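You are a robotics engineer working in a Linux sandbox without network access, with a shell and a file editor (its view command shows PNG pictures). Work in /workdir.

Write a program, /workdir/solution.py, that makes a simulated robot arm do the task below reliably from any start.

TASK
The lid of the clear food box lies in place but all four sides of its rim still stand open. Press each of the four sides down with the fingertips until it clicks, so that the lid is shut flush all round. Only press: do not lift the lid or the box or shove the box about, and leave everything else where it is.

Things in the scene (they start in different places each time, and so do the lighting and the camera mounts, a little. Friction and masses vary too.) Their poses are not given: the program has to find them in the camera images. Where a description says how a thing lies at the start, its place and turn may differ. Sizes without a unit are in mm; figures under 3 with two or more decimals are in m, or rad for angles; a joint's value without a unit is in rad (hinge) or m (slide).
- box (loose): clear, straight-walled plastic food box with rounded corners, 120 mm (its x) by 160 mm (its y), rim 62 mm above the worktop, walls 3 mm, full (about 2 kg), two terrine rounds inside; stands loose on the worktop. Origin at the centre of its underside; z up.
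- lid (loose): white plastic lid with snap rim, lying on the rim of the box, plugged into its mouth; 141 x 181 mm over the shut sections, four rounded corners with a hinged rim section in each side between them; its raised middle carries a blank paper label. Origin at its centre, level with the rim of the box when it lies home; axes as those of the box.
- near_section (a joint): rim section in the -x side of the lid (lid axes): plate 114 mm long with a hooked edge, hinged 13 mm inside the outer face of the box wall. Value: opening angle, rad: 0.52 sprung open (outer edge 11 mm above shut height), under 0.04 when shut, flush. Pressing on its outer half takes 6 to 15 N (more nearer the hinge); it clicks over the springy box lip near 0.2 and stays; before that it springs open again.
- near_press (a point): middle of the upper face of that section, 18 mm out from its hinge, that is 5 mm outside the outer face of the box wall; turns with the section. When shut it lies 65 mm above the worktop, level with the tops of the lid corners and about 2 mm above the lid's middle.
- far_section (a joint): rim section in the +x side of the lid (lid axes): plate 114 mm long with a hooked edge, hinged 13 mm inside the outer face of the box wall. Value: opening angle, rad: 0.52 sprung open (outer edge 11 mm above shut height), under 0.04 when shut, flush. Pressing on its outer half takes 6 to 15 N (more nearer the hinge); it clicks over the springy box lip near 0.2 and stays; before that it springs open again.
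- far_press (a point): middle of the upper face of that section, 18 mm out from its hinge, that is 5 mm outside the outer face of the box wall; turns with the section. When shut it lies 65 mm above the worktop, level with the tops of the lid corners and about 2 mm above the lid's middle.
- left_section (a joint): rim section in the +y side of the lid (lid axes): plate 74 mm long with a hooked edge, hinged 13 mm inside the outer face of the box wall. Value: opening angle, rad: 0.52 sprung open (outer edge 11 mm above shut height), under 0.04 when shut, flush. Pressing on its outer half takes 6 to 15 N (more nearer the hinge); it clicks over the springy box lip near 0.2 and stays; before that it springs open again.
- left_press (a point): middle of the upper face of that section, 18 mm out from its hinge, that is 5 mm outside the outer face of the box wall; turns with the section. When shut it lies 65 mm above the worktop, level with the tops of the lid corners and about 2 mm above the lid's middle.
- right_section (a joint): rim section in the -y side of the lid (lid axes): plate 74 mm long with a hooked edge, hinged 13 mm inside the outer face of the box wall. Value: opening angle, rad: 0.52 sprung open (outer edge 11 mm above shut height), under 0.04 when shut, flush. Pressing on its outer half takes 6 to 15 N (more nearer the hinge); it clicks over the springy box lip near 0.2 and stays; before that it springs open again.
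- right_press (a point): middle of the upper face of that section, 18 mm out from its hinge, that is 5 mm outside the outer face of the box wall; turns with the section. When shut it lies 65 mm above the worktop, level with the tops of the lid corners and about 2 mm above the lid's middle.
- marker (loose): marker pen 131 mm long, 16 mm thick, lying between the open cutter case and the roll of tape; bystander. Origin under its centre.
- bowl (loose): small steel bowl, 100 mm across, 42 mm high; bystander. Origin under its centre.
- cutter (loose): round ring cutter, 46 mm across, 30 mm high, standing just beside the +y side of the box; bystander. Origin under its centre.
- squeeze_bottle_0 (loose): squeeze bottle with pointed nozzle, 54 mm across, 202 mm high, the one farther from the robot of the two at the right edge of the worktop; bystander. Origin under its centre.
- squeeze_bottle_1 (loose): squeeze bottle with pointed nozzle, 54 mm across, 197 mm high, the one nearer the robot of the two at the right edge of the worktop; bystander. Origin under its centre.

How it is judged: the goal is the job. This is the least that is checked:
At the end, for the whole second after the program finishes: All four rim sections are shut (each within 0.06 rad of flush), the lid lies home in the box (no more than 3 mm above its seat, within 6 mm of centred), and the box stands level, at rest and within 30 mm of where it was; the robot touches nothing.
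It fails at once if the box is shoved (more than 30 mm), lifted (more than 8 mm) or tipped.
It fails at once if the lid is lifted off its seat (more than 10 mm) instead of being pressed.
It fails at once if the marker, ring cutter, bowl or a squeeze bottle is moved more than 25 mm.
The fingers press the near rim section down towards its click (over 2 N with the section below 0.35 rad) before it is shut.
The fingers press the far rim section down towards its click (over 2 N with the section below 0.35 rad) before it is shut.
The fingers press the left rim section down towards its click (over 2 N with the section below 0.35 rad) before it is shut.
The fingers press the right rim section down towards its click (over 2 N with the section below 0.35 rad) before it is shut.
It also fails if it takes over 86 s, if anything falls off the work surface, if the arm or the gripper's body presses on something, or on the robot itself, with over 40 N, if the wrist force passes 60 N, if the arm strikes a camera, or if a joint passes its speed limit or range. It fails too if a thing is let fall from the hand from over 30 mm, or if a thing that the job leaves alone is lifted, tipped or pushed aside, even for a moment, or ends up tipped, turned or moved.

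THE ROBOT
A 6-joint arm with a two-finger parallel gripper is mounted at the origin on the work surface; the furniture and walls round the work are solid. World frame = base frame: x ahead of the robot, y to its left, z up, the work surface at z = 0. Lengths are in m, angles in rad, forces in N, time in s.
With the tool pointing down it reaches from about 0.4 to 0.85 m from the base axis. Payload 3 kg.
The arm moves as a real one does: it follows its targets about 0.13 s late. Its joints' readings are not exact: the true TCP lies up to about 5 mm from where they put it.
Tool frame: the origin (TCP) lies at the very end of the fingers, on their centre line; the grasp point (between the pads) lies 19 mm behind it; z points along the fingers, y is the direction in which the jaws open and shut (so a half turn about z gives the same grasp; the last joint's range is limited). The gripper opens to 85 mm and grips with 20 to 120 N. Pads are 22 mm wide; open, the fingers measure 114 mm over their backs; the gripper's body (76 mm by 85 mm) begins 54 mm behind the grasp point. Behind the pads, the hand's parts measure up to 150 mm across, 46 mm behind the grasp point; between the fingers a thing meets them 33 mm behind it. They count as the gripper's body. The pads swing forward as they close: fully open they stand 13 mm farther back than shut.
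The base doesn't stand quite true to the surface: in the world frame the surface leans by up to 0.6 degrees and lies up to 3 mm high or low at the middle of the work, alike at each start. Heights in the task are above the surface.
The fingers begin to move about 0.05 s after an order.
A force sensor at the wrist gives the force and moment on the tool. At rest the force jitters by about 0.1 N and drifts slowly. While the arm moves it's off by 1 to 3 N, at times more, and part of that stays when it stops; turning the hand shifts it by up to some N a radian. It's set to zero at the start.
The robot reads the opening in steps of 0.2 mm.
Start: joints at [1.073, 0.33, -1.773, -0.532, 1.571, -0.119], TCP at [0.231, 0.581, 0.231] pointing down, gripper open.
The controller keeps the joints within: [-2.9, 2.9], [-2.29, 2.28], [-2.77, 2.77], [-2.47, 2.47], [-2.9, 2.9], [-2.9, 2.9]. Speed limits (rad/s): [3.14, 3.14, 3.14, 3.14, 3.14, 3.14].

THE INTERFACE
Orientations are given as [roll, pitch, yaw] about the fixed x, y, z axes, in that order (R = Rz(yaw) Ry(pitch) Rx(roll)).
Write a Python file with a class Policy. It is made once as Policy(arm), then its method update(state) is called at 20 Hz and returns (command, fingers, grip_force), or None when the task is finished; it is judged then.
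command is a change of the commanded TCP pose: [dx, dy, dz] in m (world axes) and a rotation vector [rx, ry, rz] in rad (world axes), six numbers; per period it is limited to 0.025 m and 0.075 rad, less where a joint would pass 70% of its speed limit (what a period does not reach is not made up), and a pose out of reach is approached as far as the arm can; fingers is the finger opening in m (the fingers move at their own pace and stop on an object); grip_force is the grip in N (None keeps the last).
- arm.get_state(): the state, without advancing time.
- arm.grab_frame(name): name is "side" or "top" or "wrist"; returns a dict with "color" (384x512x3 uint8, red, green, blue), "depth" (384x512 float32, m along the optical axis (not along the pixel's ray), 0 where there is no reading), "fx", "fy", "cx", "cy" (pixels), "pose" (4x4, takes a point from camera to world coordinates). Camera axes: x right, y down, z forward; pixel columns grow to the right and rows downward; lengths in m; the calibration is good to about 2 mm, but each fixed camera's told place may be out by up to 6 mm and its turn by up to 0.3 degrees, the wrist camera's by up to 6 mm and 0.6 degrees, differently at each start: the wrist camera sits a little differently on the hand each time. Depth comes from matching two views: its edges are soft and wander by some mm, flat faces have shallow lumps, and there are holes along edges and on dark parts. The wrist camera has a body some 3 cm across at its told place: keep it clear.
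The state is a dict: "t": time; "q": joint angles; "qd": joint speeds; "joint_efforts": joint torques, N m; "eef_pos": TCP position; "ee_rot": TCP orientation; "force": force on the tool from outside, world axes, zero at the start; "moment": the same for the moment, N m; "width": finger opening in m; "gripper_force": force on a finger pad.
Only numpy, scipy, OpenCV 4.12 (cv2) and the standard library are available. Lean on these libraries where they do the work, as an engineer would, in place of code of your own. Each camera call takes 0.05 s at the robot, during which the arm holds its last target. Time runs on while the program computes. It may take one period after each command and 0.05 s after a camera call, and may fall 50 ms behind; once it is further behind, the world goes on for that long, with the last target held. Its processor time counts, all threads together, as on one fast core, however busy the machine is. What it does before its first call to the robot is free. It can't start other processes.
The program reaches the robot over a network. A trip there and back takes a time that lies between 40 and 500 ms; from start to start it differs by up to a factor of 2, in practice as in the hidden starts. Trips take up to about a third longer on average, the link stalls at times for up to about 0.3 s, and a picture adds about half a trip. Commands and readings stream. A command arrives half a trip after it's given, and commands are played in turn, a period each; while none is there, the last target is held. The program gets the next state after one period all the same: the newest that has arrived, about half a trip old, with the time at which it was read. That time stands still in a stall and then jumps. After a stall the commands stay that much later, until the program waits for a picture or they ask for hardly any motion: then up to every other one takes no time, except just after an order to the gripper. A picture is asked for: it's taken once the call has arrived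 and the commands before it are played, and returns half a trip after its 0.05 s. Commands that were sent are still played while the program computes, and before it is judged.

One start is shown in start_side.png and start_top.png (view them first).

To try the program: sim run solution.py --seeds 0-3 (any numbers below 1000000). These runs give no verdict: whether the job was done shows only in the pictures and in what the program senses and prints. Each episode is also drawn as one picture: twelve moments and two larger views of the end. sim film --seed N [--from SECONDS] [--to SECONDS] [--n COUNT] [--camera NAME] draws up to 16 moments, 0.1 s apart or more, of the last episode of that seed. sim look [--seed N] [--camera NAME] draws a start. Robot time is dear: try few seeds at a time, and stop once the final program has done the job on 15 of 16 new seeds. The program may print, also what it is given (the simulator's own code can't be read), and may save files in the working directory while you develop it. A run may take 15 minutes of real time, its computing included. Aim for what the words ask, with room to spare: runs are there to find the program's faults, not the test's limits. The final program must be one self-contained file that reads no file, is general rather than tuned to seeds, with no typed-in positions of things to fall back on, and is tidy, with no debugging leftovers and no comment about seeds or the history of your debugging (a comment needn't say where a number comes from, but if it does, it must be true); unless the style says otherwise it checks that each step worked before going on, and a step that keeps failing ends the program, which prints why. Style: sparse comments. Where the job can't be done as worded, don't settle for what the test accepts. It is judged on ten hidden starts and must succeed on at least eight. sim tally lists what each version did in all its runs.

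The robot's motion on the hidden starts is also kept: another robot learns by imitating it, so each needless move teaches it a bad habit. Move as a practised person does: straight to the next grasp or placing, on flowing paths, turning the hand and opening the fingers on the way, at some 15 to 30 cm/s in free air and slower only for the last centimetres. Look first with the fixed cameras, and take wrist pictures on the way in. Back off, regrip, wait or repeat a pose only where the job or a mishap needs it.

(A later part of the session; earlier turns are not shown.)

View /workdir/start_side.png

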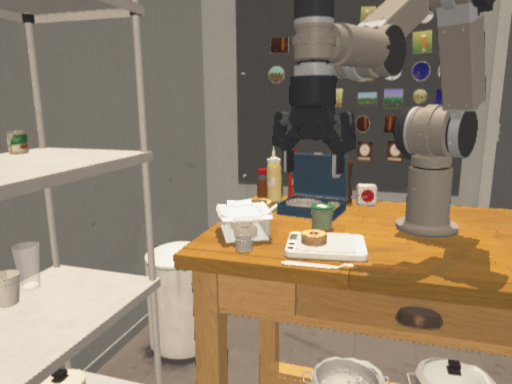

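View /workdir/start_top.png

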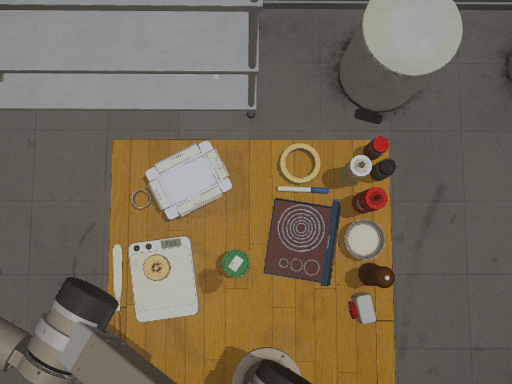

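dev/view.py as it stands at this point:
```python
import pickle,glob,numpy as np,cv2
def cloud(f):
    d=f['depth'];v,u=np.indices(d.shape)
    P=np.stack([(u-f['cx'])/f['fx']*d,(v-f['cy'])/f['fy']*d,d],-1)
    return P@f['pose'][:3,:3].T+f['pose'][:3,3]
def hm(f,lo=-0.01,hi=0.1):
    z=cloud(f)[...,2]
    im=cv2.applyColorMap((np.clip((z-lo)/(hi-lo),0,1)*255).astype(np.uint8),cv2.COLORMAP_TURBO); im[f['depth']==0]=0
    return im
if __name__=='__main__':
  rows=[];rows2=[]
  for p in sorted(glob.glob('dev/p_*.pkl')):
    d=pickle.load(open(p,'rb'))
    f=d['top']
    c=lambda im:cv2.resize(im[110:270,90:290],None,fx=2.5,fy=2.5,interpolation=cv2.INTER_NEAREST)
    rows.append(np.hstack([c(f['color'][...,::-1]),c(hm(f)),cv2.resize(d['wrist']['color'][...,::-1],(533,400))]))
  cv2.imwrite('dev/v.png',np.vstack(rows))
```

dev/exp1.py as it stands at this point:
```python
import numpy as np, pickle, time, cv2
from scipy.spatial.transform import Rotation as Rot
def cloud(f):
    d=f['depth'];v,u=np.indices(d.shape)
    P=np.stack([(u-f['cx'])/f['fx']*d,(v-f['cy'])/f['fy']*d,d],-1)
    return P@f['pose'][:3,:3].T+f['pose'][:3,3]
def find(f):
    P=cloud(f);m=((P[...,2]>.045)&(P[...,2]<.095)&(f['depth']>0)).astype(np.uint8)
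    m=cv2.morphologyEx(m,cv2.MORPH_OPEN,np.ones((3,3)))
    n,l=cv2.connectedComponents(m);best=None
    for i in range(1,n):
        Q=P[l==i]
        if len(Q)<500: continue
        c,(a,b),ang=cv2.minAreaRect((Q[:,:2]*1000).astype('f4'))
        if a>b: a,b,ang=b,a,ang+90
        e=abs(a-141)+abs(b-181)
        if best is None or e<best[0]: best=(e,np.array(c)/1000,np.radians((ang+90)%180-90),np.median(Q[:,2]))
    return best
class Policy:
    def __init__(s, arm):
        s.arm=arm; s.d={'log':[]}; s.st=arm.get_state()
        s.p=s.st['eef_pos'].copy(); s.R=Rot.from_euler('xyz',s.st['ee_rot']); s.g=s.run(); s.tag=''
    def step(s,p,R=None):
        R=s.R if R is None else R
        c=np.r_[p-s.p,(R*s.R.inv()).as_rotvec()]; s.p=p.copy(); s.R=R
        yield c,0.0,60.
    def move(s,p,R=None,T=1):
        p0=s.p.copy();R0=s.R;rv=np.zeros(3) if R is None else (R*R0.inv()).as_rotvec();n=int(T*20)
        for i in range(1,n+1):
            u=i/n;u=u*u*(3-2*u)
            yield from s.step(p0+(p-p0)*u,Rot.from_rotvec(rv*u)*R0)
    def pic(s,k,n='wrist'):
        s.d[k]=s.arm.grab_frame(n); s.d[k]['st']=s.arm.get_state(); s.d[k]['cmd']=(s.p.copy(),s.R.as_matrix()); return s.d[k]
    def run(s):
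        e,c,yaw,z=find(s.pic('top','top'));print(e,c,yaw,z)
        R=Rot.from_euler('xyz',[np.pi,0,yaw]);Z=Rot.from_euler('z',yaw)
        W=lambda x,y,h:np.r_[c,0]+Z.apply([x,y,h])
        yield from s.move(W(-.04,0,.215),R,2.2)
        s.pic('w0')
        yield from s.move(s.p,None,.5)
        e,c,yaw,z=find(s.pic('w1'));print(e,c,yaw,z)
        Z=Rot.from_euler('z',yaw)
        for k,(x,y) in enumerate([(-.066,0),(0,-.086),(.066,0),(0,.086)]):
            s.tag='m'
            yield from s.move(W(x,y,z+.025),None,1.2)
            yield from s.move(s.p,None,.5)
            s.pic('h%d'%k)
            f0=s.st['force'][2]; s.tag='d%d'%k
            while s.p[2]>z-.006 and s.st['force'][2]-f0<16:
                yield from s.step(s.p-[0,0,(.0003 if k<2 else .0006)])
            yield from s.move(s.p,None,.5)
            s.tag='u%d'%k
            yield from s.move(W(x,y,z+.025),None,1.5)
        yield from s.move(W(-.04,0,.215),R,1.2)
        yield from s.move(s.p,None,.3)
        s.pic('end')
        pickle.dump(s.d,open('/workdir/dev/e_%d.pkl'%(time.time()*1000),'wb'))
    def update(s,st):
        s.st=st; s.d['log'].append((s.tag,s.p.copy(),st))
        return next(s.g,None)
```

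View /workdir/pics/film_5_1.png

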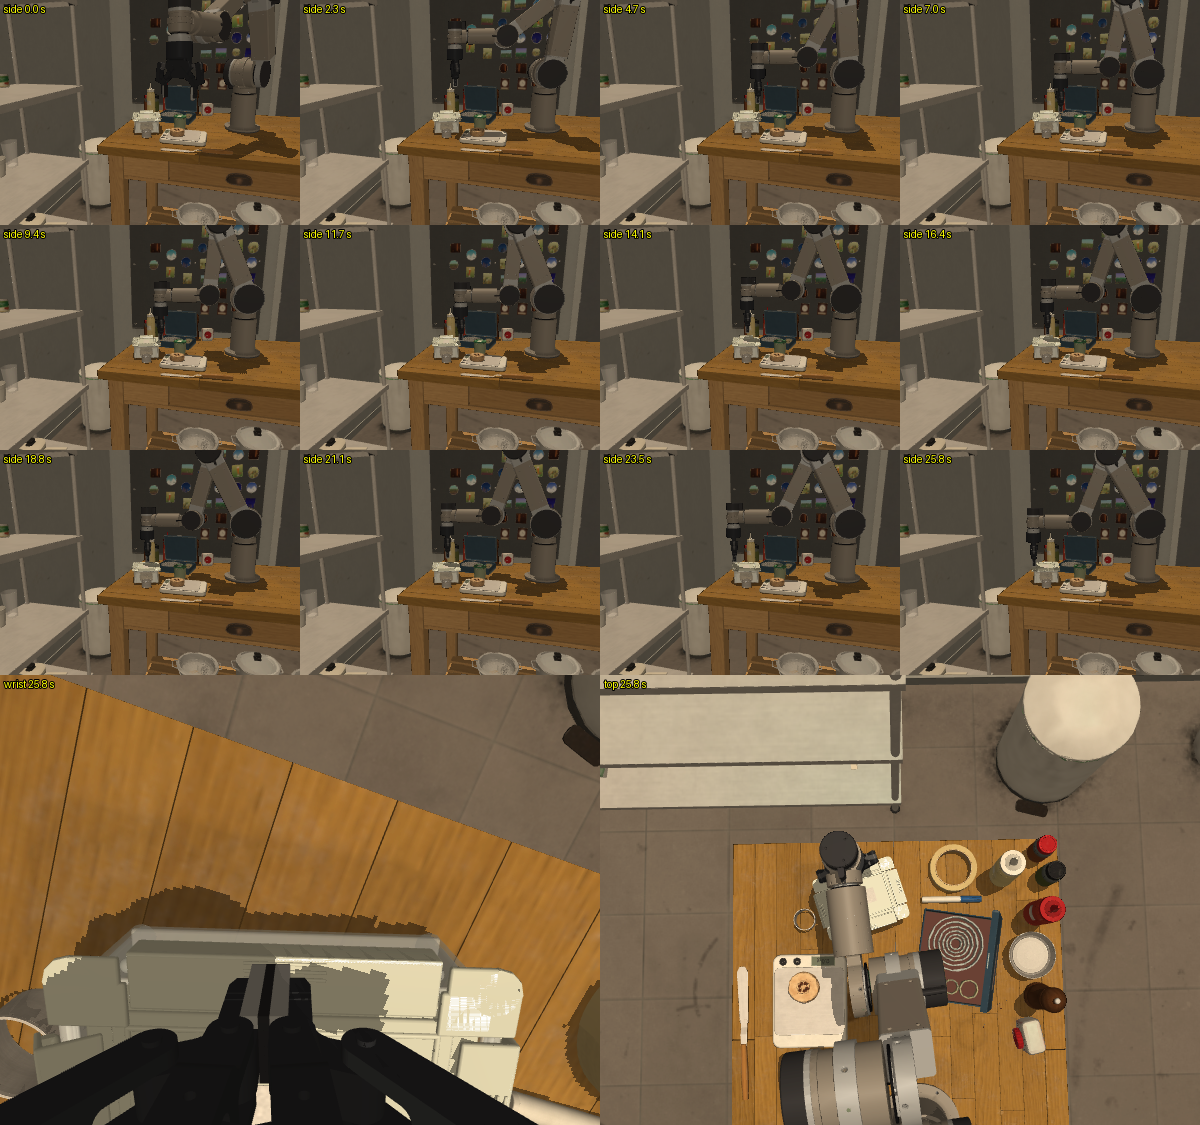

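```bash
cd /workdir; python3 - <<'E'
s=open('dev/exp1.py').read()
s=s.replace("while s.p[2]>z-.006 and s.st['force'][2]-f0<16:","while s.p[2]>z-.003 and s.st['force'][2]-f0<14:")
s=s.replace("(.0003 if k<2 else .0006)","(.0003 if s.p[2]>z+.007 else .00015)")
s=s.replace("s.tag='u%d'%k","s.tag='u%d'%k; s.save()")
s=s.replace("pickle.dump(s.d,open('/workdir/dev/e_%d.pkl'%(time.time()*1000),'wb'))","s.save()\n    def save(s):\n        pickle.dump(s.d,open('/workdir/dev/e1.pkl','wb'))")
open('dev/exp1.py','w').write(s)
E
sim run dev/exp1.py --seeds 1
cat > dev/v4.py <<'E'
import sys; sys.path.insert(0,'dev')
from view import *
np.set_printoptions(precision=1,suppress=True,linewidth=200)
d=pickle.load(open('dev/e1.pkl','rb'))
ks=[k for k in ['w0','w1','h0','h1','h3','end'] if k in d]
ims=[np.hstack([d[k]['color'][...,::-1],hm(d[k],.05,.085)]) for k in ks]
while len(ims)<6: ims.append(ims[0]*0)
cv2.imwrite('dev/v.png',np.hstack([np.vstack(ims[:3]),np.vstack(ims[3:])]))
for i,(tag,p,st) in enumerate(d['log']):
    if tag[1:]=='0' or (tag[1:] in('1','2','3') and i%2==0 and st['eef_pos'][2]<.08): print(tag,'%.2f'%st['t'],p*1e3,st['eef_pos']*1e3,st['force'])
E
python3 dev/v4.py
```

View /workdir/dev/v.png

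```text
seed 1: ran (46.73 s)
  peaks (forces smoothed over 0.04 s; joint_speed as a share of its limit): {'wrist_N': 32.15, 'joint_speed': 0.28}
  printed:
    15.956329345703125 [0.46917154 0.12154082] 0.3297174191577086 0.06448603837359945
    30.371673583984375 [0.4618512  0.11923787] 0.2808239786517531 0.0616535910505977
seed 1 drawn, picture: /workdir/pics/film_6_1.png
1 run
d0 5.67 [398.4 100.9  86.4] [398.7 101.2  87.4] [-2.  -0.2  0.2]
d0 5.73 [398.4 100.9  86.1] [398.6 101.1  87.3] [-2.1 -0.3  0.2]
d0 5.76 [398.4 100.9  85.8] [398.6 101.1  87.3] [-2.2 -0.2  0. ]
d0 5.81 [398.4 100.9  85.5] [398.6 101.1  87.3] [-2.2 -0.4  0.1]
d0 5.88 [398.4 100.9  85.2] [398.5 101.1  87.2] [-2.2 -0.5  0.2]
d0 5.92 [398.4 100.9  84.9] [398.4 101.1  87.1] [-2.2 -0.5  0.1]
d0 5.97 [398.4 100.9  84.6] [398.5 101.1  86.9] [-2.5 -0.2  0.1]
d0 6.03 [398.4 100.9  84.3] [398.6 101.1  86.8] [-2.2 -0.4 -0. ]
d0 6.08 [398.4 100.9  84. ] [398.5 101.1  86.5] [-2.2 -0.5  0.4]
d0 6.13 [398.4 100.9  83.7] [398.5 101.1  86.1] [-1.9 -0.2  0.1]
d0 6.18 [398.4 100.9  83.4] [398.5 101.1  85.8] [-2.2 -0.4  0.2]
d0 6.22 [398.4 100.9  83.1] [398.5 101.1  85.5] [-2.1 -0.1  0.2]
d0 6.28 [398.4 100.9  82.8] [398.5 101.1  85.3] [-2.2 -0.4  0.4]
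d0 6.33 [398.4 100.9  82.5] [398.5 101.1  84.9] [-2.4 -0.1 -0.1]
d0 6.38 [398.4 100.9  82.2] [398.5 101.1  84.6] [-2.4 -0.2 -0.1]
d0 6.43 [398.4 100.9  81.9] [398.5 101.1  84.4] [-2.   0.   0.3]
d0 6.47 [398.4 100.9  81.6] [398.5 101.1  84.2] [-2.2 -0.2 -0. ]
d0 6.52 [398.4 100.9  81.3] [398.5 101.1  83.9] [-2.3 -0.5  0.1]
d0 6.58 [398.4 100.9  81. ] [398.5 101.1  83.6] [-2.3 -0.4  0.1]
d0 6.63 [398.4 100.9  80.7] [398.5 101.1  83.3] [-2.1 -0.3  0. ]
d0 6.68 [398.4 100.9  80.4] [398.5 101.2  83. ] [-2.3 -0.5 -0.1]
d0 6.73 [398.4 100.9  80.1] [398.4 101.1  82.6] [-2.4 -0.6  0.2]
d0 6.78 [398.4 100.9  79.8] [398.5 101.1  82.4] [-2.3 -0.4  0. ]
d0 6.83 [398.4 100.9  79.5] [398.5 101.1  82.1] [-2.2 -0.4 -0.2]
d0 6.88 [398.4 100.9  79.2] [398.5 101.1  81.8] [-2.1 -0.2  0.1]
d0 6.92 [398.4 100.9  78.9] [398.5 101.1  81.5] [-2.2 -0.2  0.1]
d0 6.97 [398.4 100.9  78.6] [398.5 101.1  81.3] [-2.1 -0.3  0.4]
d0 7.03 [398.4 100.9  78.3] [398.5 101.1  80.9] [-2.3 -0.3  0.2]
d0 7.08 [398.4 100.9  78. ] [398.5 101.1  80.6] [-2.1 -0.4  0.5]
d0 7.13 [398.4 100.9  77.7] [398.5 101.1  80.3] [-2.2 -0.2  0.4]
d0 7.18 [398.4 100.9  77.4] [398.4 101.1  79.9] [-2.4 -0.5 -0.1]
d0 7.23 [398.4 100.9  77.1] [398.5 101.1  79.7] [-2.1 -0.6 -0. ]
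d0 7.24 [398.4 100.9  76.8] [398.5 101.1  79.6] [-2.  -0.5 -0.2]
d0 7.29 [398.4 100.9  76.5] [398.5 101.1  79.3] [-2.1 -0.7  0.1]
d0 7.38 [398.4 100.9  76.2] [398.5 101.1  78.8] [-2.3 -0.3  0.1]
d0 7.43 [398.4 100.9  75.9] [398.5 101.1  78.5] [-1.9 -0.3  0.4]
d0 7.48 [398.4 100.9  75.6] [398.4 101.1  78.1] [-2.2 -0.4  0.2]
d0 7.53 [398.4 100.9  75.3] [398.5 101.1  77.9] [-2.2 -0.5 -0.2]
d0 7.58 [398.4 100.9  75. ] [398.5 101.1  77.6] [-2.1 -0.5  0.1]
d0 7.63 [398.4 100.9  74.7] [398.5 101.1  77.3] [-2.2 -0.2  0.1]
d0 7.67 [398.4 100.9  74.4] [398.5 101.1  77. ] [-2.1 -0.6  0.1]
d0 7.72 [398.4 100.9  74.1] [398.5 101.1  76.7] [-2.  -0.5  0. ]
d0 7.77 [398.4 100.9  73.8] [398.5 101.1  76.5] [-2.1 -0.5  0.3]
d0 7.80 [398.4 100.9  73.5] [398.5 101.1  76.3] [-2.3 -0.5  0.6]
d0 7.85 [398.4 100.9  73.2] [398.5 101.1  76. ] [-2.3 -0.3  0.1]
d0 7.91 [398.4 100.9  72.9] [398.5 101.1  75.6] [-2.  -0.5  0.1]
d0 7.97 [398.4 100.9  72.6] [398.5 101.1  75.3] [-1.8 -0.5  0.2]
d0 8.00 [398.4 100.9  72.3] [398.5 101.1  75.1] [-2.1 -0.3  0.4]
d0 8.05 [398.4 100.9  72. ] [398.5 101.1  74.8] [-2.2 -0.2  0.1]
d0 8.10 [398.4 100.9  71.7] [398.5 101.1  74.5] [-2.2 -0.5  0.3]
d0 8.18 [398.4 100.9  71.4] [398.5 101.1  74. ] [-1.8 -0.4  0.1]
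d0 8.23 [398.4 100.9  71.1] [398.4 101.1  73.6] [-2.  -0.2 -0.1]
d0 8.28 [398.4 100.9  70.8] [398.5 101.1  73.4] [-2.3 -0.3  0.4]
d0 8.33 [398.4 100.9  70.5] [398.5 101.1  73.1] [-2.9 -0.7  0.9]
d0 8.37 [398.4 100.9  70.2] [398.5 101.1  72.9] [-3.1 -0.7  1.1]
d0 8.42 [398.4 100.9  69.9] [398.5 101.1  72.6] [-2.9 -0.7  1.1]
d0 8.47 [398.4 100.9  69.6] [398.4 101.1  72.2] [-2.8 -0.7  0.8]
d0 8.53 [398.4 100.9  69.3] [398.5 101.1  71.9] [-4.3 -0.8  3.4]
d0 8.57 [398.4 100.9  69. ] [398.6 101.1  71.8] [-5.5 -1.1  6.2]
d0 8.62 [398.4 100.9  68.7] [398.6 101.1  71.5] [-6.2 -1.4  8.1]
d0 8.68 [398.4 100.9  68.4] [398.7 101.1  71.2] [-7.9 -1.6  9.9]
d0 8.72 [398.4 100.9  68.2] [398.7 101.1  71. ] [-8.7 -2.  11.1]
d0 8.77 [398.4 100.9  68.1] [398.6 101.1  70.8] [-9.6 -2.6 12.2]
d0 8.83 [398.4 100.9  67.9] [398.6 101.1  70.3] [-11.4  -3.1  13.3]
d0 8.87 [398.4 100.9  67.8] [398.5 101.1  70.1] [-12.3  -3.5  13.6]
d0 8.93 [398.4 100.9  67.6] [398.4 101.1  69.7] [-11.1  -2.9  12.2]
d0 8.98 [398.4 100.9  67.5] [398.5 101.1  69.4] [-11.3  -2.7  12.1]
d0 9.03 [398.4 100.9  67.3] [398.4 101.1  69.1] [-10.8  -3.1  11.5]
d0 9.07 [398.4 100.9  67.2] [398.4 101.1  68.9] [-11.1  -3.   11.3]
d0 9.13 [398.4 100.9  67. ] [398.4 101.1  68.7] [-10.9  -2.8  10.9]
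d0 9.18 [398.4 100.9  66.9] [398.3 101.1  68.6] [-10.6  -2.9  10.7]
d0 9.23 [398.4 100.9  66.7] [398.3 101.1  68.4] [-10.7  -2.7  10.4]
d0 9.28 [398.4 100.9  66.6] [398.3 101.1  68.2] [-10.3  -2.6   9.6]
d0 9.33 [398.4 100.9  66.4] [398.2 101.1  68. ] [-10.2  -2.7   8.9]
d0 9.38 [398.4 100.9  66.3] [398.2 101.1  67.8] [-10.4  -2.7   8.4]
d0 9.42 [398.4 100.9  66.1] [398.2 101.1  67.7] [-10.2  -2.6   8.3]
d0 9.47 [398.4 100.9  66. ] [398.2 101.1  67.5] [-10.1  -2.6   8. ]
d0 9.48 [398.4 100.9  65.8] [398.2 101.1  67.4] [-10.1  -2.5   7.8]
d0 9.56 [398.4 100.9  65.7] [398.1 101.1  67.2] [-9.6 -2.5  7.3]
d0 9.59 [398.4 100.9  65.5] [398.1 101.1  67.1] [-9.7 -2.5  6.9]
d0 9.63 [398.4 100.9  65.4] [398.1 101.1  66.9] [-4.8 -0.9  3.4]
d0 9.72 [398.4 100.9  65.2] [398.2 101.1  66.7] [-6.5 -1.8  4.3]
d0 9.78 [398.4 100.9  65.1] [398.2 101.1  66.6] [-6.6 -1.5  4.3]
d0 9.82 [398.4 100.9  64.9] [398.2 101.1  66.4] [-6.2 -1.4  3.8]
d0 9.88 [398.4 100.9  64.8] [398.3 101.1  66.3] [-6.1 -1.4  3.9]
d0 9.93 [398.4 100.9  64.6] [398.3 101.1  66.1] [-5.6 -1.   3.5]
d0 9.98 [398.4 100.9  64.5] [398.3 101.1  66. ] [-5.5 -0.9  3.4]
d0 10.03 [398.4 100.9  64.3] [398.3 101.1  65.8] [-5.5 -1.1  3.2]
d0 10.08 [398.4 100.9  64.2] [398.4 101.1  65.7] [-5.1 -1.1  3.2]
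d0 10.12 [398.4 100.9  64. ] [398.4 101.1  65.6] [-5.4 -1.2  2.8]
d0 10.15 [398.4 100.9  63.9] [398.4 101.1  65.5] [-5.2 -1.   2.9]
d0 10.20 [398.4 100.9  63.7] [398.4 101.1  65.3] [-4.8 -1.1  3. ]
d0 10.28 [398.4 100.9  63.6] [398.5 101.1  65.2] [-4.9 -1.   2.2]
d0 10.32 [398.4 100.9  63.4] [398.5 101.1  65. ] [-4.7 -1.   2.4]
d0 10.35 [398.4 100.9  63.3] [398.5 101.1  64.9] [-4.8 -1.1  2.4]
d0 10.43 [398.4 100.9  63.1] [398.6 101.1  64.8] [-4.  -0.7  2. ]
d0 10.48 [398.4 100.9  63. ] [398.6 101.2  64.6] [-3.8 -0.7  1.8]
d0 10.53 [398.4 100.9  62.8] [398.6 101.1  64.4] [-4.  -0.8  1.5]
d0 10.57 [398.4 100.9  62.7] [398.6 101.1  64.3] [-3.7 -0.7  1.4]
d0 10.62 [398.4 100.9  62.5] [398.6 101.1  64.2] [-3.1 -0.4  1.2]
d0 10.68 [398.4 100.9  62.4] [398.7 101.1  64. ] [-3.3 -0.7  1.1]
d0 10.72 [398.4 100.9  62.2] [398.7 101.1  63.9] [-3.  -0.7  0.6]
d0 10.77 [398.4 100.9  62.1] [398.7 101.1  63.8] [-2.7 -0.6  0.6]
d0 10.81 [398.4 100.9  61.9] [398.7 101.1  63.7] [-2.9 -0.5  0.6]
d0 10.88 [398.4 100.9  61.8] [398.8 101.1  63.5] [-2.5 -0.4  0.4]
d0 10.91 [398.4 100.9  61.6] [398.7 101.2  63.4] [-2.1 -0.4  0.4]
d0 10.97 [398.4 100.9  61.5] [398.8 101.1  63.2] [-2.  -0.5  0.5]
d0 11.03 [398.4 100.9  61.3] [398.8 101.1  63.1] [-2.  -0.3  0.2]
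d0 11.07 [398.4 100.9  61.2] [398.8 101.1  62.9] [-2.1 -0.5  0.2]
d0 11.13 [398.4 100.9  61. ] [398.6 101.1  62.7] [-2.  -0.4  0.4]
d0 11.18 [398.4 100.9  60.9] [398.3 101.1  62.4] [-1.  -0.4  1.1]
d0 11.23 [398.4 100.9  60.7] [398.4 101.1  62.3] [-1.8 -0.5  1.7]
d0 11.28 [398.4 100.9  60.6] [398.4 101.1  62.1] [-1.7 -0.6  1.8]
d0 11.32 [398.4 100.9  60.4] [398.4 101.1  62. ] [-2.3 -0.7  2.9]
d0 11.33 [398.4 100.9  60.3] [398.4 101.1  62. ] [-3.  -0.6  3.8]
d0 11.43 [398.4 100.9  60.1] [398.5 101.1  61.8] [-4.9 -0.7  7. ]
d0 11.47 [398.4 100.9  60. ] [398.6 101.2  61.8] [-5.  -1.   7.8]
d0 11.53 [398.4 100.9  59.8] [398.6 101.1  61.6] [-5.7 -1.2  9.8]
d0 11.57 [398.4 100.9  59.7] [398.7 101.1  61.6] [-6.2 -1.  10.8]
d0 11.61 [398.4 100.9  59.5] [398.8 101.2  61.6] [-6.9 -0.9 12.8]
d0 11.68 [398.4 100.9  59.4] [398.9 101.2  61.6] [-7.5 -1.2 15.6]
d0 11.72 [398.4 100.9  59.4] [399.  101.2  61.5] [-8.4 -1.2 17.7]
d0 11.76 [398.4 100.9  59.4] [399.1 101.2  61.5] [-8.5 -1.1 18.5]
d0 11.81 [398.4 100.9  59.4] [399.1 101.2  61.4] [-9.9 -1.4 19.1]
d0 11.88 [398.4 100.9  59.4] [399.2 101.1  61.2] [-10.8  -1.8  20.4]
d0 11.93 [398.4 100.9  59.4] [399.2 101.2  61.1] [-11.7  -2.1  21.9]
d0 11.95 [398.4 100.9  59.4] [399.2 101.2  61.1] [-11.5  -2.1  22.1]
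d0 12.03 [398.4 100.9  59.4] [399.2 101.2  60.9] [-12.   -2.3  22.6]
d0 12.08 [398.4 100.9  59.4] [399.2 101.2  60.9] [-12.7  -2.6  23. ]
d0 12.13 [398.4 100.9  59.4] [399.2 101.2  60.9] [-13.3  -2.5  23.3]
d0 12.18 [398.4 100.9  59.4] [399.3 101.2  60.9] [-13.3  -2.5  23.3]
u0 12.23 [398.4 100.9  59.4] [399.2 101.2  60.9] [-13.4  -2.5  23.4]
u0 12.28 [398.4 100.9  59.7] [399.2 101.2  60.8] [-13.3  -2.6  23.4]
u0 12.31 [398.4 100.9  60.1] [399.3 101.2  60.9] [-13.3  -2.3  23.4]
u0 12.33 [398.4 100.9  60.7] [399.3 101.1  60.9] [-13.3  -2.6  23.5]
u0 12.42 [398.4 100.9  61.4] [399.2 101.1  60.8] [-13.3  -2.7  23.6]
u0 12.48 [398.4 100.9  62.2] [399.2 101.2  60.8] [-13.5  -2.6  23.6]
u0 12.53 [398.4 100.9  63.1] [399.3 101.2  60.9] [-13.4  -2.5  23.3]
u0 12.58 [398.4 100.9  64.1] [399.2 101.2  60.9] [-13.3  -2.4  23.2]
u0 12.63 [398.4 100.9  65.3] [399.3 101.2  60.9] [-13.4  -2.5  23.7]
u0 12.68 [398.4 100.9  66.4] [399.3 101.2  60.9] [-11.4  -2.2  19.4]
u0 12.71 [398.4 100.9  67.7] [399.4 101.2  61.2] [-7.8 -1.4 14.8]
u0 12.78 [398.4 100.9  69. ] [399.2 101.3  61.8] [-0.2 -0.5  6.4]
u0 12.83 [398.4 100.9  70.3] [398.7 101.2  62.1] [-1.5 -0.5  1.2]
u0 12.87 [398.4 100.9  71.6] [398.4 101.2  62.4] [-1.5 -0.5  0.2]
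u0 12.91 [398.4 100.9  73. ] [397.9 101.2  63. ] [-2.  -0.4 -0.3]
u0 12.98 [398.4 100.9  74.4] [397.5 101.2  64.7] [-1.8 -0.8 -0. ]
u0 13.03 [398.4 100.9  75.7] [397.4 101.1  66.1] [-2.1 -0.4  0.3]
u0 13.07 [398.4 100.9  77. ] [397.2 101.1  67.3] [-2.2  0.   0.2]
u0 13.13 [398.4 100.9  78.3] [396.9 101.1  68.9] [-2.  -0.3  0.5]
u0 13.18 [398.4 100.9  79.6] [396.7 101.1  70. ] [-2.1 -0.1  0.1]
u0 13.20 [398.4 100.9  80.8] [396.6 101.1  70.7] [-2.2 -0.6  0.3]
u0 13.28 [398.4 100.9  81.9] [396.  101.1  72.8] [-1.8 -0.1  0. ]
u0 13.33 [398.4 100.9  82.9] [395.8 101.   74.1] [-2.8 -0.2 -0.8]
u0 13.38 [398.4 100.9  83.8] [396.3 101.1  75.7] [-2.1  0.1 -0.1]
u0 13.43 [398.4 100.9  84.6] [396.7 101.1  77.1] [-1.9 -0.6 -0.3]
u0 13.43 [398.4 100.9  85.3] [396.8 101.1  77.3] [-2.2 -0.4  0.1]
u0 13.48 [398.4 100.9  85.9] [397.2 101.1  78.8] [-2.3 -0.8  0.1]
u0 13.57 [398.4 100.9  86.3] [397.7 101.2  81.2] [-2.2 -0.5  0.1]
u0 13.63 [398.4 100.9  86.6] [397.9 101.2  82.6] [-2.1 -0.7 -0.1]
u0 13.68 [398.4 100.9  86.7] [398.  101.2  83.4] [-2.1 -0.6  0. ]
d1 17.36 [485.7  36.6  76.8] [486.2  36.9  79.6] [-1.9 -0.6  0. ]
d1 17.45 [485.7  36.6  76.2] [486.   36.9  79. ] [-2.1 -0.2  0.3]
d1 17.52 [485.7  36.6  75.6] [485.9  36.9  78.5] [-1.9 -0.4 -0.1]
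d1 17.63 [485.7  36.6  75. ] [485.8  36.9  77.8] [-2.1 -0.4  0. ]
d1 17.74 [485.7  36.6  74.4] [485.8  36.9  77.1] [-2.1 -0.  -0. ]
d1 17.86 [485.7  36.6  73.8] [485.7  36.9  76.4] [-1.8 -0.2  0.1]
d1 17.94 [485.7  36.6  73.2] [485.7  36.9  75.9] [-2.  -0.3  0.2]
d1 18.05 [485.7  36.6  72.6] [485.7  36.9  75.2] [-2.1 -0.3  0.2]
d1 18.16 [485.7  36.6  72. ] [485.7  36.9  74.6] [-2.1 -0.6  0. ]
d1 18.24 [485.7  36.6  71.4] [485.7  36.9  74. ] [-2.  -0.3  0.3]
d1 18.36 [485.7  36.6  70.8] [485.8  36.9  73.4] [-2.1 -1.   0.7]
d1 18.44 [485.7  36.6  70.2] [485.8  36.9  73. ] [-1.9 -1.1  1.2]
d1 18.56 [485.7  36.6  69.6] [485.8  36.9  72.2] [-2.  -1.6  0.8]
d1 18.65 [485.7  36.6  69. ] [485.9  36.8  71.8] [-2.7 -2.5  4. ]
d1 18.76 [485.7  36.6  68.4] [486.   36.7  71.3] [-2.9 -4.9  6.1]
d1 18.86 [485.7  36.6  68.1] [486.2  36.7  70.8] [-3.1 -6.6  7.5]
d1 18.93 [485.7  36.6  67.8] [486.2  36.7  70.5] [-3.  -7.7  8.4]
d1 19.05 [485.7  36.6  67.5] [486.3  36.3  69.9] [-2.1 -6.1  7.7]
d1 19.15 [485.7  36.6  67.2] [486.4  36.2  69.5] [-1.9 -6.9  7.5]
d1 19.23 [485.7  36.6  66.9] [486.4  36.2  69.2] [-1.7 -7.4  7.6]
d1 19.32 [485.7  36.6  66.6] [486.5  36.1  69. ] [-1.6 -7.9  7.8]
d1 19.45 [485.7  36.6  66.3] [486.5  36.   68.6] [-1.6 -9.1  8. ]
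d1 19.55 [485.7  36.6  66. ] [486.4  36.   68.2] [-0.6 -6.2  6.4]
d1 19.66 [485.7  36.6  65.7] [486.5  36.   67.9] [-1.  -7.6  6.8]
d1 19.75 [485.7  36.6  65.4] [486.3  36.1  67.4] [-0.8 -1.1  3.4]
d1 19.86 [485.7  36.6  65.1] [486.3  36.1  67. ] [-1.  -1.7  3.3]
d1 19.96 [485.7  36.6  64.8] [485.9  36.1  66.5] [ 0.1 -1.1  3.4]
d1 20.02 [485.7  36.6  64.5] [485.7  36.1  66.2] [ 0.4 -1.3  2.8]
d1 20.14 [485.7  36.6  64.2] [485.7  36.2  65.7] [-0.6 -1.6  2.7]
d1 20.23 [485.7  36.6  63.9] [485.6  36.1  65.4] [-0.4 -1.5  2.3]
d1 20.36 [485.7  36.6  63.6] [485.6  36.1  65. ] [-1.4 -1.5  1.9]
d1 20.45 [485.7  36.6  63.3] [485.6  36.1  64.7] [-1.  -1.5  1.3]
d1 20.54 [485.7  36.6  63. ] [485.6  36.2  64.4] [-1.4 -1.4  1.3]
d1 20.64 [485.7  36.6  62.7] [485.6  36.2  64.1] [-1.7 -1.   0.7]
d1 20.75 [485.7  36.6  62.4] [485.6  36.2  63.8] [-2.  -1.   0.3]
d1 20.86 [485.7  36.6  62.1] [485.6  36.2  63.5] [-2.1 -0.9  0. ]
d1 20.96 [485.7  36.6  61.8] [485.7  36.2  63.2] [-2.1 -0.5 -0.1]
d1 21.03 [485.7  36.6  61.5] [485.7  36.1  63. ] [-2.4 -0.5  0.2]
d1 21.16 [485.7  36.6  61.2] [485.7  36.2  62.7] [-3.5 -0.8  1.7]
d1 21.25 [485.7  36.6  60.9] [485.7  36.1  62.5] [-3.6 -1.1  2.4]
d1 21.35 [485.7  36.6  60.6] [485.9  36.3  62.4] [-5.  -2.4  7.4]
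d1 21.46 [485.7  36.6  60.3] [486.1  36.5  62.4] [-6.3 -2.7 11.8]
d1 21.55 [485.7  36.6  60. ] [486.3  36.5  62.3] [-7.8 -2.1 15.7]
d1 21.66 [485.7  36.6  60. ] [486.5  36.6  62.2] [-10.   -1.9  20.6]
d1 21.75 [485.7  36.6  60. ] [486.7  36.6  62.2] [-10.6  -1.8  24. ]
d1 21.85 [485.7  36.6  60. ] [486.8  36.6  62.2] [-11.6  -1.6  27.4]
d1 21.93 [485.7  36.6  60. ] [486.9  36.6  62.2] [-11.9  -1.5  28.2]
d1 22.04 [485.7  36.6  60. ] [486.9  36.6  62.2] [-11.9  -1.4  28.5]
u1 22.14 [485.7  36.6  60.3] [486.9  36.6  62.2] [-12.   -1.5  28.5]
u1 22.25 [485.7  36.6  61.3] [487.   36.6  62.2] [-12.   -1.5  28.6]
u1 22.34 [485.7  36.6  62.7] [487.   36.6  62.2] [-12.   -1.5  28.7]
u1 22.45 [485.7  36.6  64.6] [486.9  36.6  62.2] [-12.1  -1.6  28.5]
u1 22.55 [485.7  36.6  66.9] [486.9  36.6  62.2] [-12.2  -1.6  28.7]
u1 22.63 [485.7  36.6  69.4] [486.9  36.6  62.2] [-11.7  -1.7  25.4]
u1 22.76 [485.7  36.6  72. ] [486.   36.7  62.6] [-0.5 -1.4  1.8]
u1 22.84 [485.7  36.6  74.6] [485.2  36.8  63.7] [-2.1 -0.2  0.1]
u1 22.96 [485.7  36.6  77.3] [484.9  36.8  67. ] [-2.  -0.2  0.4]
u1 23.06 [485.7  36.6  79.7] [484.6  36.8  70. ] [-2.2 -0.3 -0.1]
u1 23.15 [485.7  36.6  82. ] [484.2  36.8  72.5] [-2.3 -0.5  0.1]
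u1 23.25 [485.7  36.6  83.9] [483.8  36.9  75.1] [-2.1 -0.6  0.1]
u1 23.34 [485.7  36.6  85.4] [483.3  36.9  77.3] [-2.9 -0.5  0. ]
d2 27.43 [525.3 137.5  75.9] [525.6 137.6  79.2] [-2.  -0.5  0.1]
d2 27.52 [525.3 137.5  75.3] [525.5 137.6  78.6] [-2.1 -0.6  0.2]
d2 27.62 [525.3 137.5  74.7] [525.4 137.6  77.9] [-1.9 -0.4  0.2]
d2 27.73 [525.3 137.5  74.1] [525.4 137.6  77.3] [-2.1 -0.3 -0.1]
d2 27.82 [525.3 137.5  73.5] [525.4 137.6  76.7] [-2.3 -0.3  0.5]
d2 27.92 [525.3 137.5  72.9] [525.3 137.6  76.1] [-2.3 -0.4  0. ]
d2 28.01 [525.3 137.5  72.3] [525.3 137.6  75.5] [-2.  -0.4  0.2]
d2 28.12 [525.3 137.5  71.7] [525.3 137.6  74.8] [-2.  -0.5  0.1]
d2 28.23 [525.3 137.5  71.1] [525.3 137.6  74.2] [-1.6 -0.3  0.7]
d2 28.32 [525.3 137.5  70.5] [525.5 137.6  73.8] [-1.  -0.2  1. ]
d2 28.38 [525.3 137.5  69.9] [525.5 137.6  73.5] [-0.7 -0.   2. ]
d2 28.52 [525.3 137.5  69.3] [525.8 137.6  73. ] [-1.7  0.3  7. ]
d2 28.62 [525.3 137.5  68.7] [526.  137.7  72.6] [-1.5  0.5  8.2]
d2 28.72 [525.3 137.5  68.2] [526.1 137.7  72.2] [-0.7  0.7  9.4]
d2 28.82 [525.3 137.5  67.9] [526.3 137.7  71.8] [ 0.4  1.3 10. ]
d2 28.93 [525.3 137.5  67.6] [526.5 137.7  71.3] [ 1.3  1.9 10.7]
d2 29.02 [525.3 137.5  67.3] [526.6 137.8  70.9] [ 2.6  2.3 10.8]
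d2 29.12 [525.3 137.5  67. ] [526.8 137.8  70.5] [ 3.7  2.9 11. ]
d2 29.23 [525.3 137.5  66.7] [526.9 137.9  70.3] [ 4.1  3.2 11. ]
d2 29.32 [525.3 137.5  66.4] [526.9 137.9  70. ] [ 5.3  3.  10.9]
d2 29.43 [525.3 137.5  66.1] [527.  137.9  69.8] [ 5.9  3.3 11.1]
d2 29.52 [525.3 137.5  65.8] [527.  137.9  69.5] [ 6.6  3.5 11. ]
d2 29.62 [525.3 137.5  65.5] [527.  137.9  69.3] [ 5.7  2.6 10.1]
d2 29.73 [525.3 137.5  65.2] [527.  137.9  68.8] [6.  2.5 9.4]
d2 29.82 [525.3 137.5  64.9] [527.  137.9  68.5] [5.7 2.3 8.6]
d2 29.92 [525.3 137.5  64.6] [527.  137.9  68.2] [5.8 2.  8.4]
d2 29.99 [525.3 137.5  64.3] [526.9 137.9  67.9] [5.6 2.2 7.6]
d2 30.07 [525.3 137.5  64. ] [526.9 137.9  67.6] [5.6 2.  7.3]
d2 30.23 [525.3 137.5  63.7] [525.8 137.7  66.1] [ 0.3 -0.3  2.9]
d2 30.32 [525.3 137.5  63.4] [525.3 137.7  65.2] [-0.4 -0.1  1.8]
d2 30.41 [525.3 137.5  63.1] [525.  137.7  64.7] [-1.1 -0.1  1.1]
d2 30.52 [525.3 137.5  62.8] [525.  137.7  64.4] [-2.4 -0.4  0.5]
d2 30.62 [525.3 137.5  62.5] [525.  137.7  64.1] [-2.1 -0.4  0.5]
d2 30.71 [525.3 137.5  62.2] [525.1 137.7  63.9] [-2.1 -0.3  0.3]
d2 30.77 [525.3 137.5  61.9] [525.1 137.7  63.7] [-2.3 -0.3  0.1]
d2 30.93 [525.3 137.5  61.6] [525.1 137.7  63.4] [-3.3 -0.6  1.6]
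d2 31.02 [525.3 137.5  61.3] [525.2 137.7  63.1] [-4.3 -0.7  1.6]
d2 31.12 [525.3 137.5  61. ] [525.3 137.7  63. ] [-11.9  -2.   10.8]
d2 31.21 [525.3 137.5  60.7] [525.5 137.7  63. ] [-11.5  -2.   12.6]
d2 31.31 [525.3 137.5  60.6] [525.6 137.7  63. ] [-12.2  -2.4  16.2]
d2 31.43 [525.3 137.5  60.6] [525.9 137.8  62.9] [-13.1  -2.5  20.5]
d2 31.52 [525.3 137.5  60.6] [526.  137.8  62.9] [-13.9  -2.7  24. ]
d2 31.62 [525.3 137.5  60.6] [526.2 137.8  62.8] [-15.   -2.8  27.4]
d2 31.71 [525.3 137.5  60.6] [526.3 137.8  62.9] [-15.3  -2.6  28.7]
u2 31.82 [525.3 137.5  60.6] [526.4 137.8  62.8] [-15.6  -2.8  29.2]
u2 31.93 [525.3 137.5  61.3] [526.4 137.8  62.9] [-15.5  -2.9  29. ]
u2 32.02 [525.3 137.5  62.5] [526.4 137.8  62.8] [-15.4  -2.6  29. ]
u2 32.12 [525.3 137.5  64.2] [526.4 137.8  62.9] [-15.4  -2.8  29.3]
u2 32.23 [525.3 137.5  66.2] [526.4 137.8  62.8] [-15.5  -2.8  29.3]
u2 32.33 [525.3 137.5  68.5] [526.4 137.8  62.8] [-15.8  -2.9  29.4]
u2 32.42 [525.3 137.5  71. ] [526.2 137.8  63. ] [-1.9 -0.2 11.6]
u2 32.52 [525.3 137.5  73.6] [525.3 137.7  63.4] [-2.1 -0.5 -0. ]
u2 32.61 [525.3 137.5  76.2] [524.6 137.6  65. ] [-2.2 -0.5 -0.1]
u2 32.70 [525.3 137.5  78.7] [524.4 137.6  67.9] [-2.2 -0.4  0.2]
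u2 32.80 [525.3 137.5  81. ] [524.2 137.6  71. ] [-2.2 -0.1  0.3]
u2 32.92 [525.3 137.5  83.1] [523.8 137.5  74.4] [-1.8 -0.5  0.4]
u2 33.02 [525.3 137.5  84.7] [523.3 137.5  76.8] [-2.2 -0.2  0.3]
u2 33.12 [525.3 137.5  85.9] [523.1 137.4  78.9] [-2.9 -0.3 -0.4]
d3 36.88 [438.  201.9  77.4] [438.  202.2  79.9] [-2.  -0.5  0.4]
d3 36.98 [438.  201.9  76.8] [438.1 202.   79.3] [-2.1 -0.7  0.4]
d3 37.07 [438.  201.9  76.2] [438.  202.   78.7] [-2.1 -0.4  0.2]
d3 37.16 [438.  201.9  75.6] [438.1 202.   78.2] [-2.3 -0.4  0.5]
d3 37.27 [438.  201.9  75. ] [438.1 202.   77.5] [-2.2 -0.4  0.4]
d3 37.36 [438.  201.9  74.4] [438.1 202.   77. ] [-2.3 -0.4  0.4]
d3 37.48 [438.  201.9  73.8] [438.1 202.   76.3] [-2.  -0.5  0.3]
d3 37.57 [438.  201.9  73.2] [438.1 202.   75.8] [-2.  -0.4  0.1]
d3 37.67 [438.  201.9  72.6] [438.1 202.   75.1] [-2.  -0.3  0.2]
d3 37.76 [438.  201.9  72. ] [438.1 202.   74.6] [-1.7 -0.7 -0. ]
d3 37.86 [438.  201.9  71.4] [438.1 202.   74. ] [-2.  -0.4  0.3]
d3 37.95 [438.  201.9  70.8] [438.1 202.   73.5] [-2.5  0.2  1. ]
d3 38.08 [438.  201.9  70.2] [438.1 202.   72.8] [-2.8  0.9  2.2]
d3 38.14 [438.  201.9  69.6] [438.3 202.1  72.6] [-4.5  0.8  5.7]
d3 38.24 [438.  201.9  69. ] [438.3 202.2  72.1] [-5.2  1.3  7.4]
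d3 38.37 [438.  201.9  68.4] [438.4 202.3  71.5] [-7.1  3.9 10.3]
d3 38.45 [438.  201.9  68.1] [438.4 202.6  71.1] [-6.6  4.1 10.6]
d3 38.56 [438.  201.9  67.8] [438.3 202.8  70.5] [-6.6  5.  10.5]
d3 38.67 [438.  201.9  67.5] [438.3 203.   69.9] [-7.2  6.5 10.8]
d3 38.77 [438.  201.9  67.2] [438.2 203.1  69.5] [-7.4  7.6 11.2]
d3 38.88 [438.  201.9  66.9] [438.3 203.1  69.1] [-5.9  6.6 10.2]
d3 38.92 [438.  201.9  66.6] [438.3 203.2  69. ] [-6.6  7.6  9.9]
d3 38.92 [438.  201.9  66.3] [438.3 203.2  69. ] [-6.6  7.6  9.9]
d3 39.17 [438.  201.9  66. ] [438.3 203.1  68.2] [-4.8  6.5  8.7]
d3 39.27 [438.  201.9  65.7] [438.4 203.1  68.2] [-4.9  6.7  8.4]
d3 39.35 [438.  201.9  65.4] [438.4 203.1  68.1] [-5.   7.   8.5]
d3 39.45 [438.  201.9  65.1] [438.4 203.2  67.9] [-5.7  7.8  8.4]
d3 39.56 [438.  201.9  64.8] [438.4 203.1  67.6] [-4.8  5.9  7.7]
d3 39.67 [438.  201.9  64.5] [438.4 203.1  67.3] [-4.2  5.9  6.5]
d3 39.77 [438.  201.9  64.2] [438.4 203.1  66.9] [-4.   5.5  6.2]
d3 39.85 [438.  201.9  63.9] [438.4 203.1  66.7] [-3.8  5.2  5.3]
d3 39.97 [438.  201.9  63.6] [438.4 203.1  66.3] [-3.2  4.2  3.8]
d3 40.02 [438.  201.9  63.3] [438.2 203.   65.9] [-1.6  2.3  2.9]
d3 40.16 [438.  201.9  63. ] [437.6 202.8  65. ] [-1.2  0.9  1.7]
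d3 40.27 [438.  201.9  62.7] [437.5 202.8  64.6] [-1.5  0.   1.1]
d3 40.38 [438.  201.9  62.4] [437.5 202.8  64.3] [-2.   0.   0.9]
d3 40.48 [438.  201.9  62.1] [437.5 202.8  64. ] [-2.3 -0.3  0.5]
d3 40.58 [438.  201.9  61.8] [437.5 202.8  63.7] [-2.3 -0.6 -0. ]
d3 40.66 [438.  201.9  61.5] [437.6 202.8  63.5] [-2.1 -0.7  0. ]
d3 40.77 [438.  201.9  61.2] [437.6 202.8  63.2] [-2.2 -0.4  0.4]
d3 40.88 [438.  201.9  60.9] [437.7 202.8  63. ] [-2.9 -0.5  1.3]
d3 40.97 [438.  201.9  60.6] [437.7 202.8  62.7] [-3.8 -0.7  1.9]
d3 41.07 [438.  201.9  60.3] [437.8 202.8  62.5] [-4.8 -1.   4.5]
d3 41.16 [438.  201.9  60. ] [437.9 202.9  62.4] [-5.6 -1.2  7.7]
d3 41.27 [438.  201.9  59.7] [438.  203.   62.2] [-6.9 -1.3 10.1]
d3 41.33 [438.  201.9  59.4] [438.  202.9  62.1] [-8.1 -1.4 11.5]
d3 41.46 [438.  201.9  59.1] [438.3 203.   61.9] [-8.5 -1.4 15.8]
d3 41.57 [438.  201.9  59.1] [438.5 203.   61.9] [-9.2 -1.4 18.9]
d3 41.67 [438.  201.9  59.1] [438.6 203.1  61.8] [-9.9 -1.3 21.9]
d3 41.76 [438.  201.9  59.1] [438.7 203.1  61.7] [-10.5  -1.6  24.5]
d3 41.87 [438.  201.9  59.1] [438.9 203.2  61.6] [-11.2  -1.8  27.8]
d3 41.98 [438.  201.9  59.1] [439.1 203.2  61.5] [-11.7  -1.7  30.3]
u3 42.08 [438.  201.9  59.4] [439.1 203.3  61.5] [-12.   -1.7  31. ]
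u3 42.17 [438.  201.9  60.4] [439.1 203.2  61.5] [-11.9  -1.8  30.8]
u3 42.27 [438.  201.9  61.9] [439.1 203.3  61.5] [-12.1  -1.6  30.9]
u3 42.38 [438.  201.9  63.9] [439.1 203.3  61.5] [-12.1  -2.   30.8]
u3 42.47 [438.  201.9  66.2] [439.1 203.3  61.5] [-12.   -1.7  30.7]
u3 42.58 [438.  201.9  68.8] [439.  203.3  61.9] [-1.3  1.9 16.1]
u3 42.67 [438.  201.9  71.5] [438.2 203.   62.6] [-1.2 -0.   1.7]
u3 42.77 [438.  201.9  74.2] [437.4 202.6  63.8] [-2.  -0.7 -0.1]
u3 42.88 [438.  201.9  76.9] [437.2 202.   67. ] [-2.1 -0.6  0. ]
u3 42.98 [438.  201.9  79.5] [437.  201.7  70.1] [-1.9 -0.6  0.3]
u3 43.06 [438.  201.9  81.8] [436.7 201.6  72.5] [-2.3 -0.8  0.1]
u3 43.17 [438.  201.9  83.8] [436.2 201.4  75.5] [-2.2 -0.   0.3]
u3 43.27 [438.  201.9  85.3] [435.7 201.3  77.8] [-3.1 -1.  -0.4]
```

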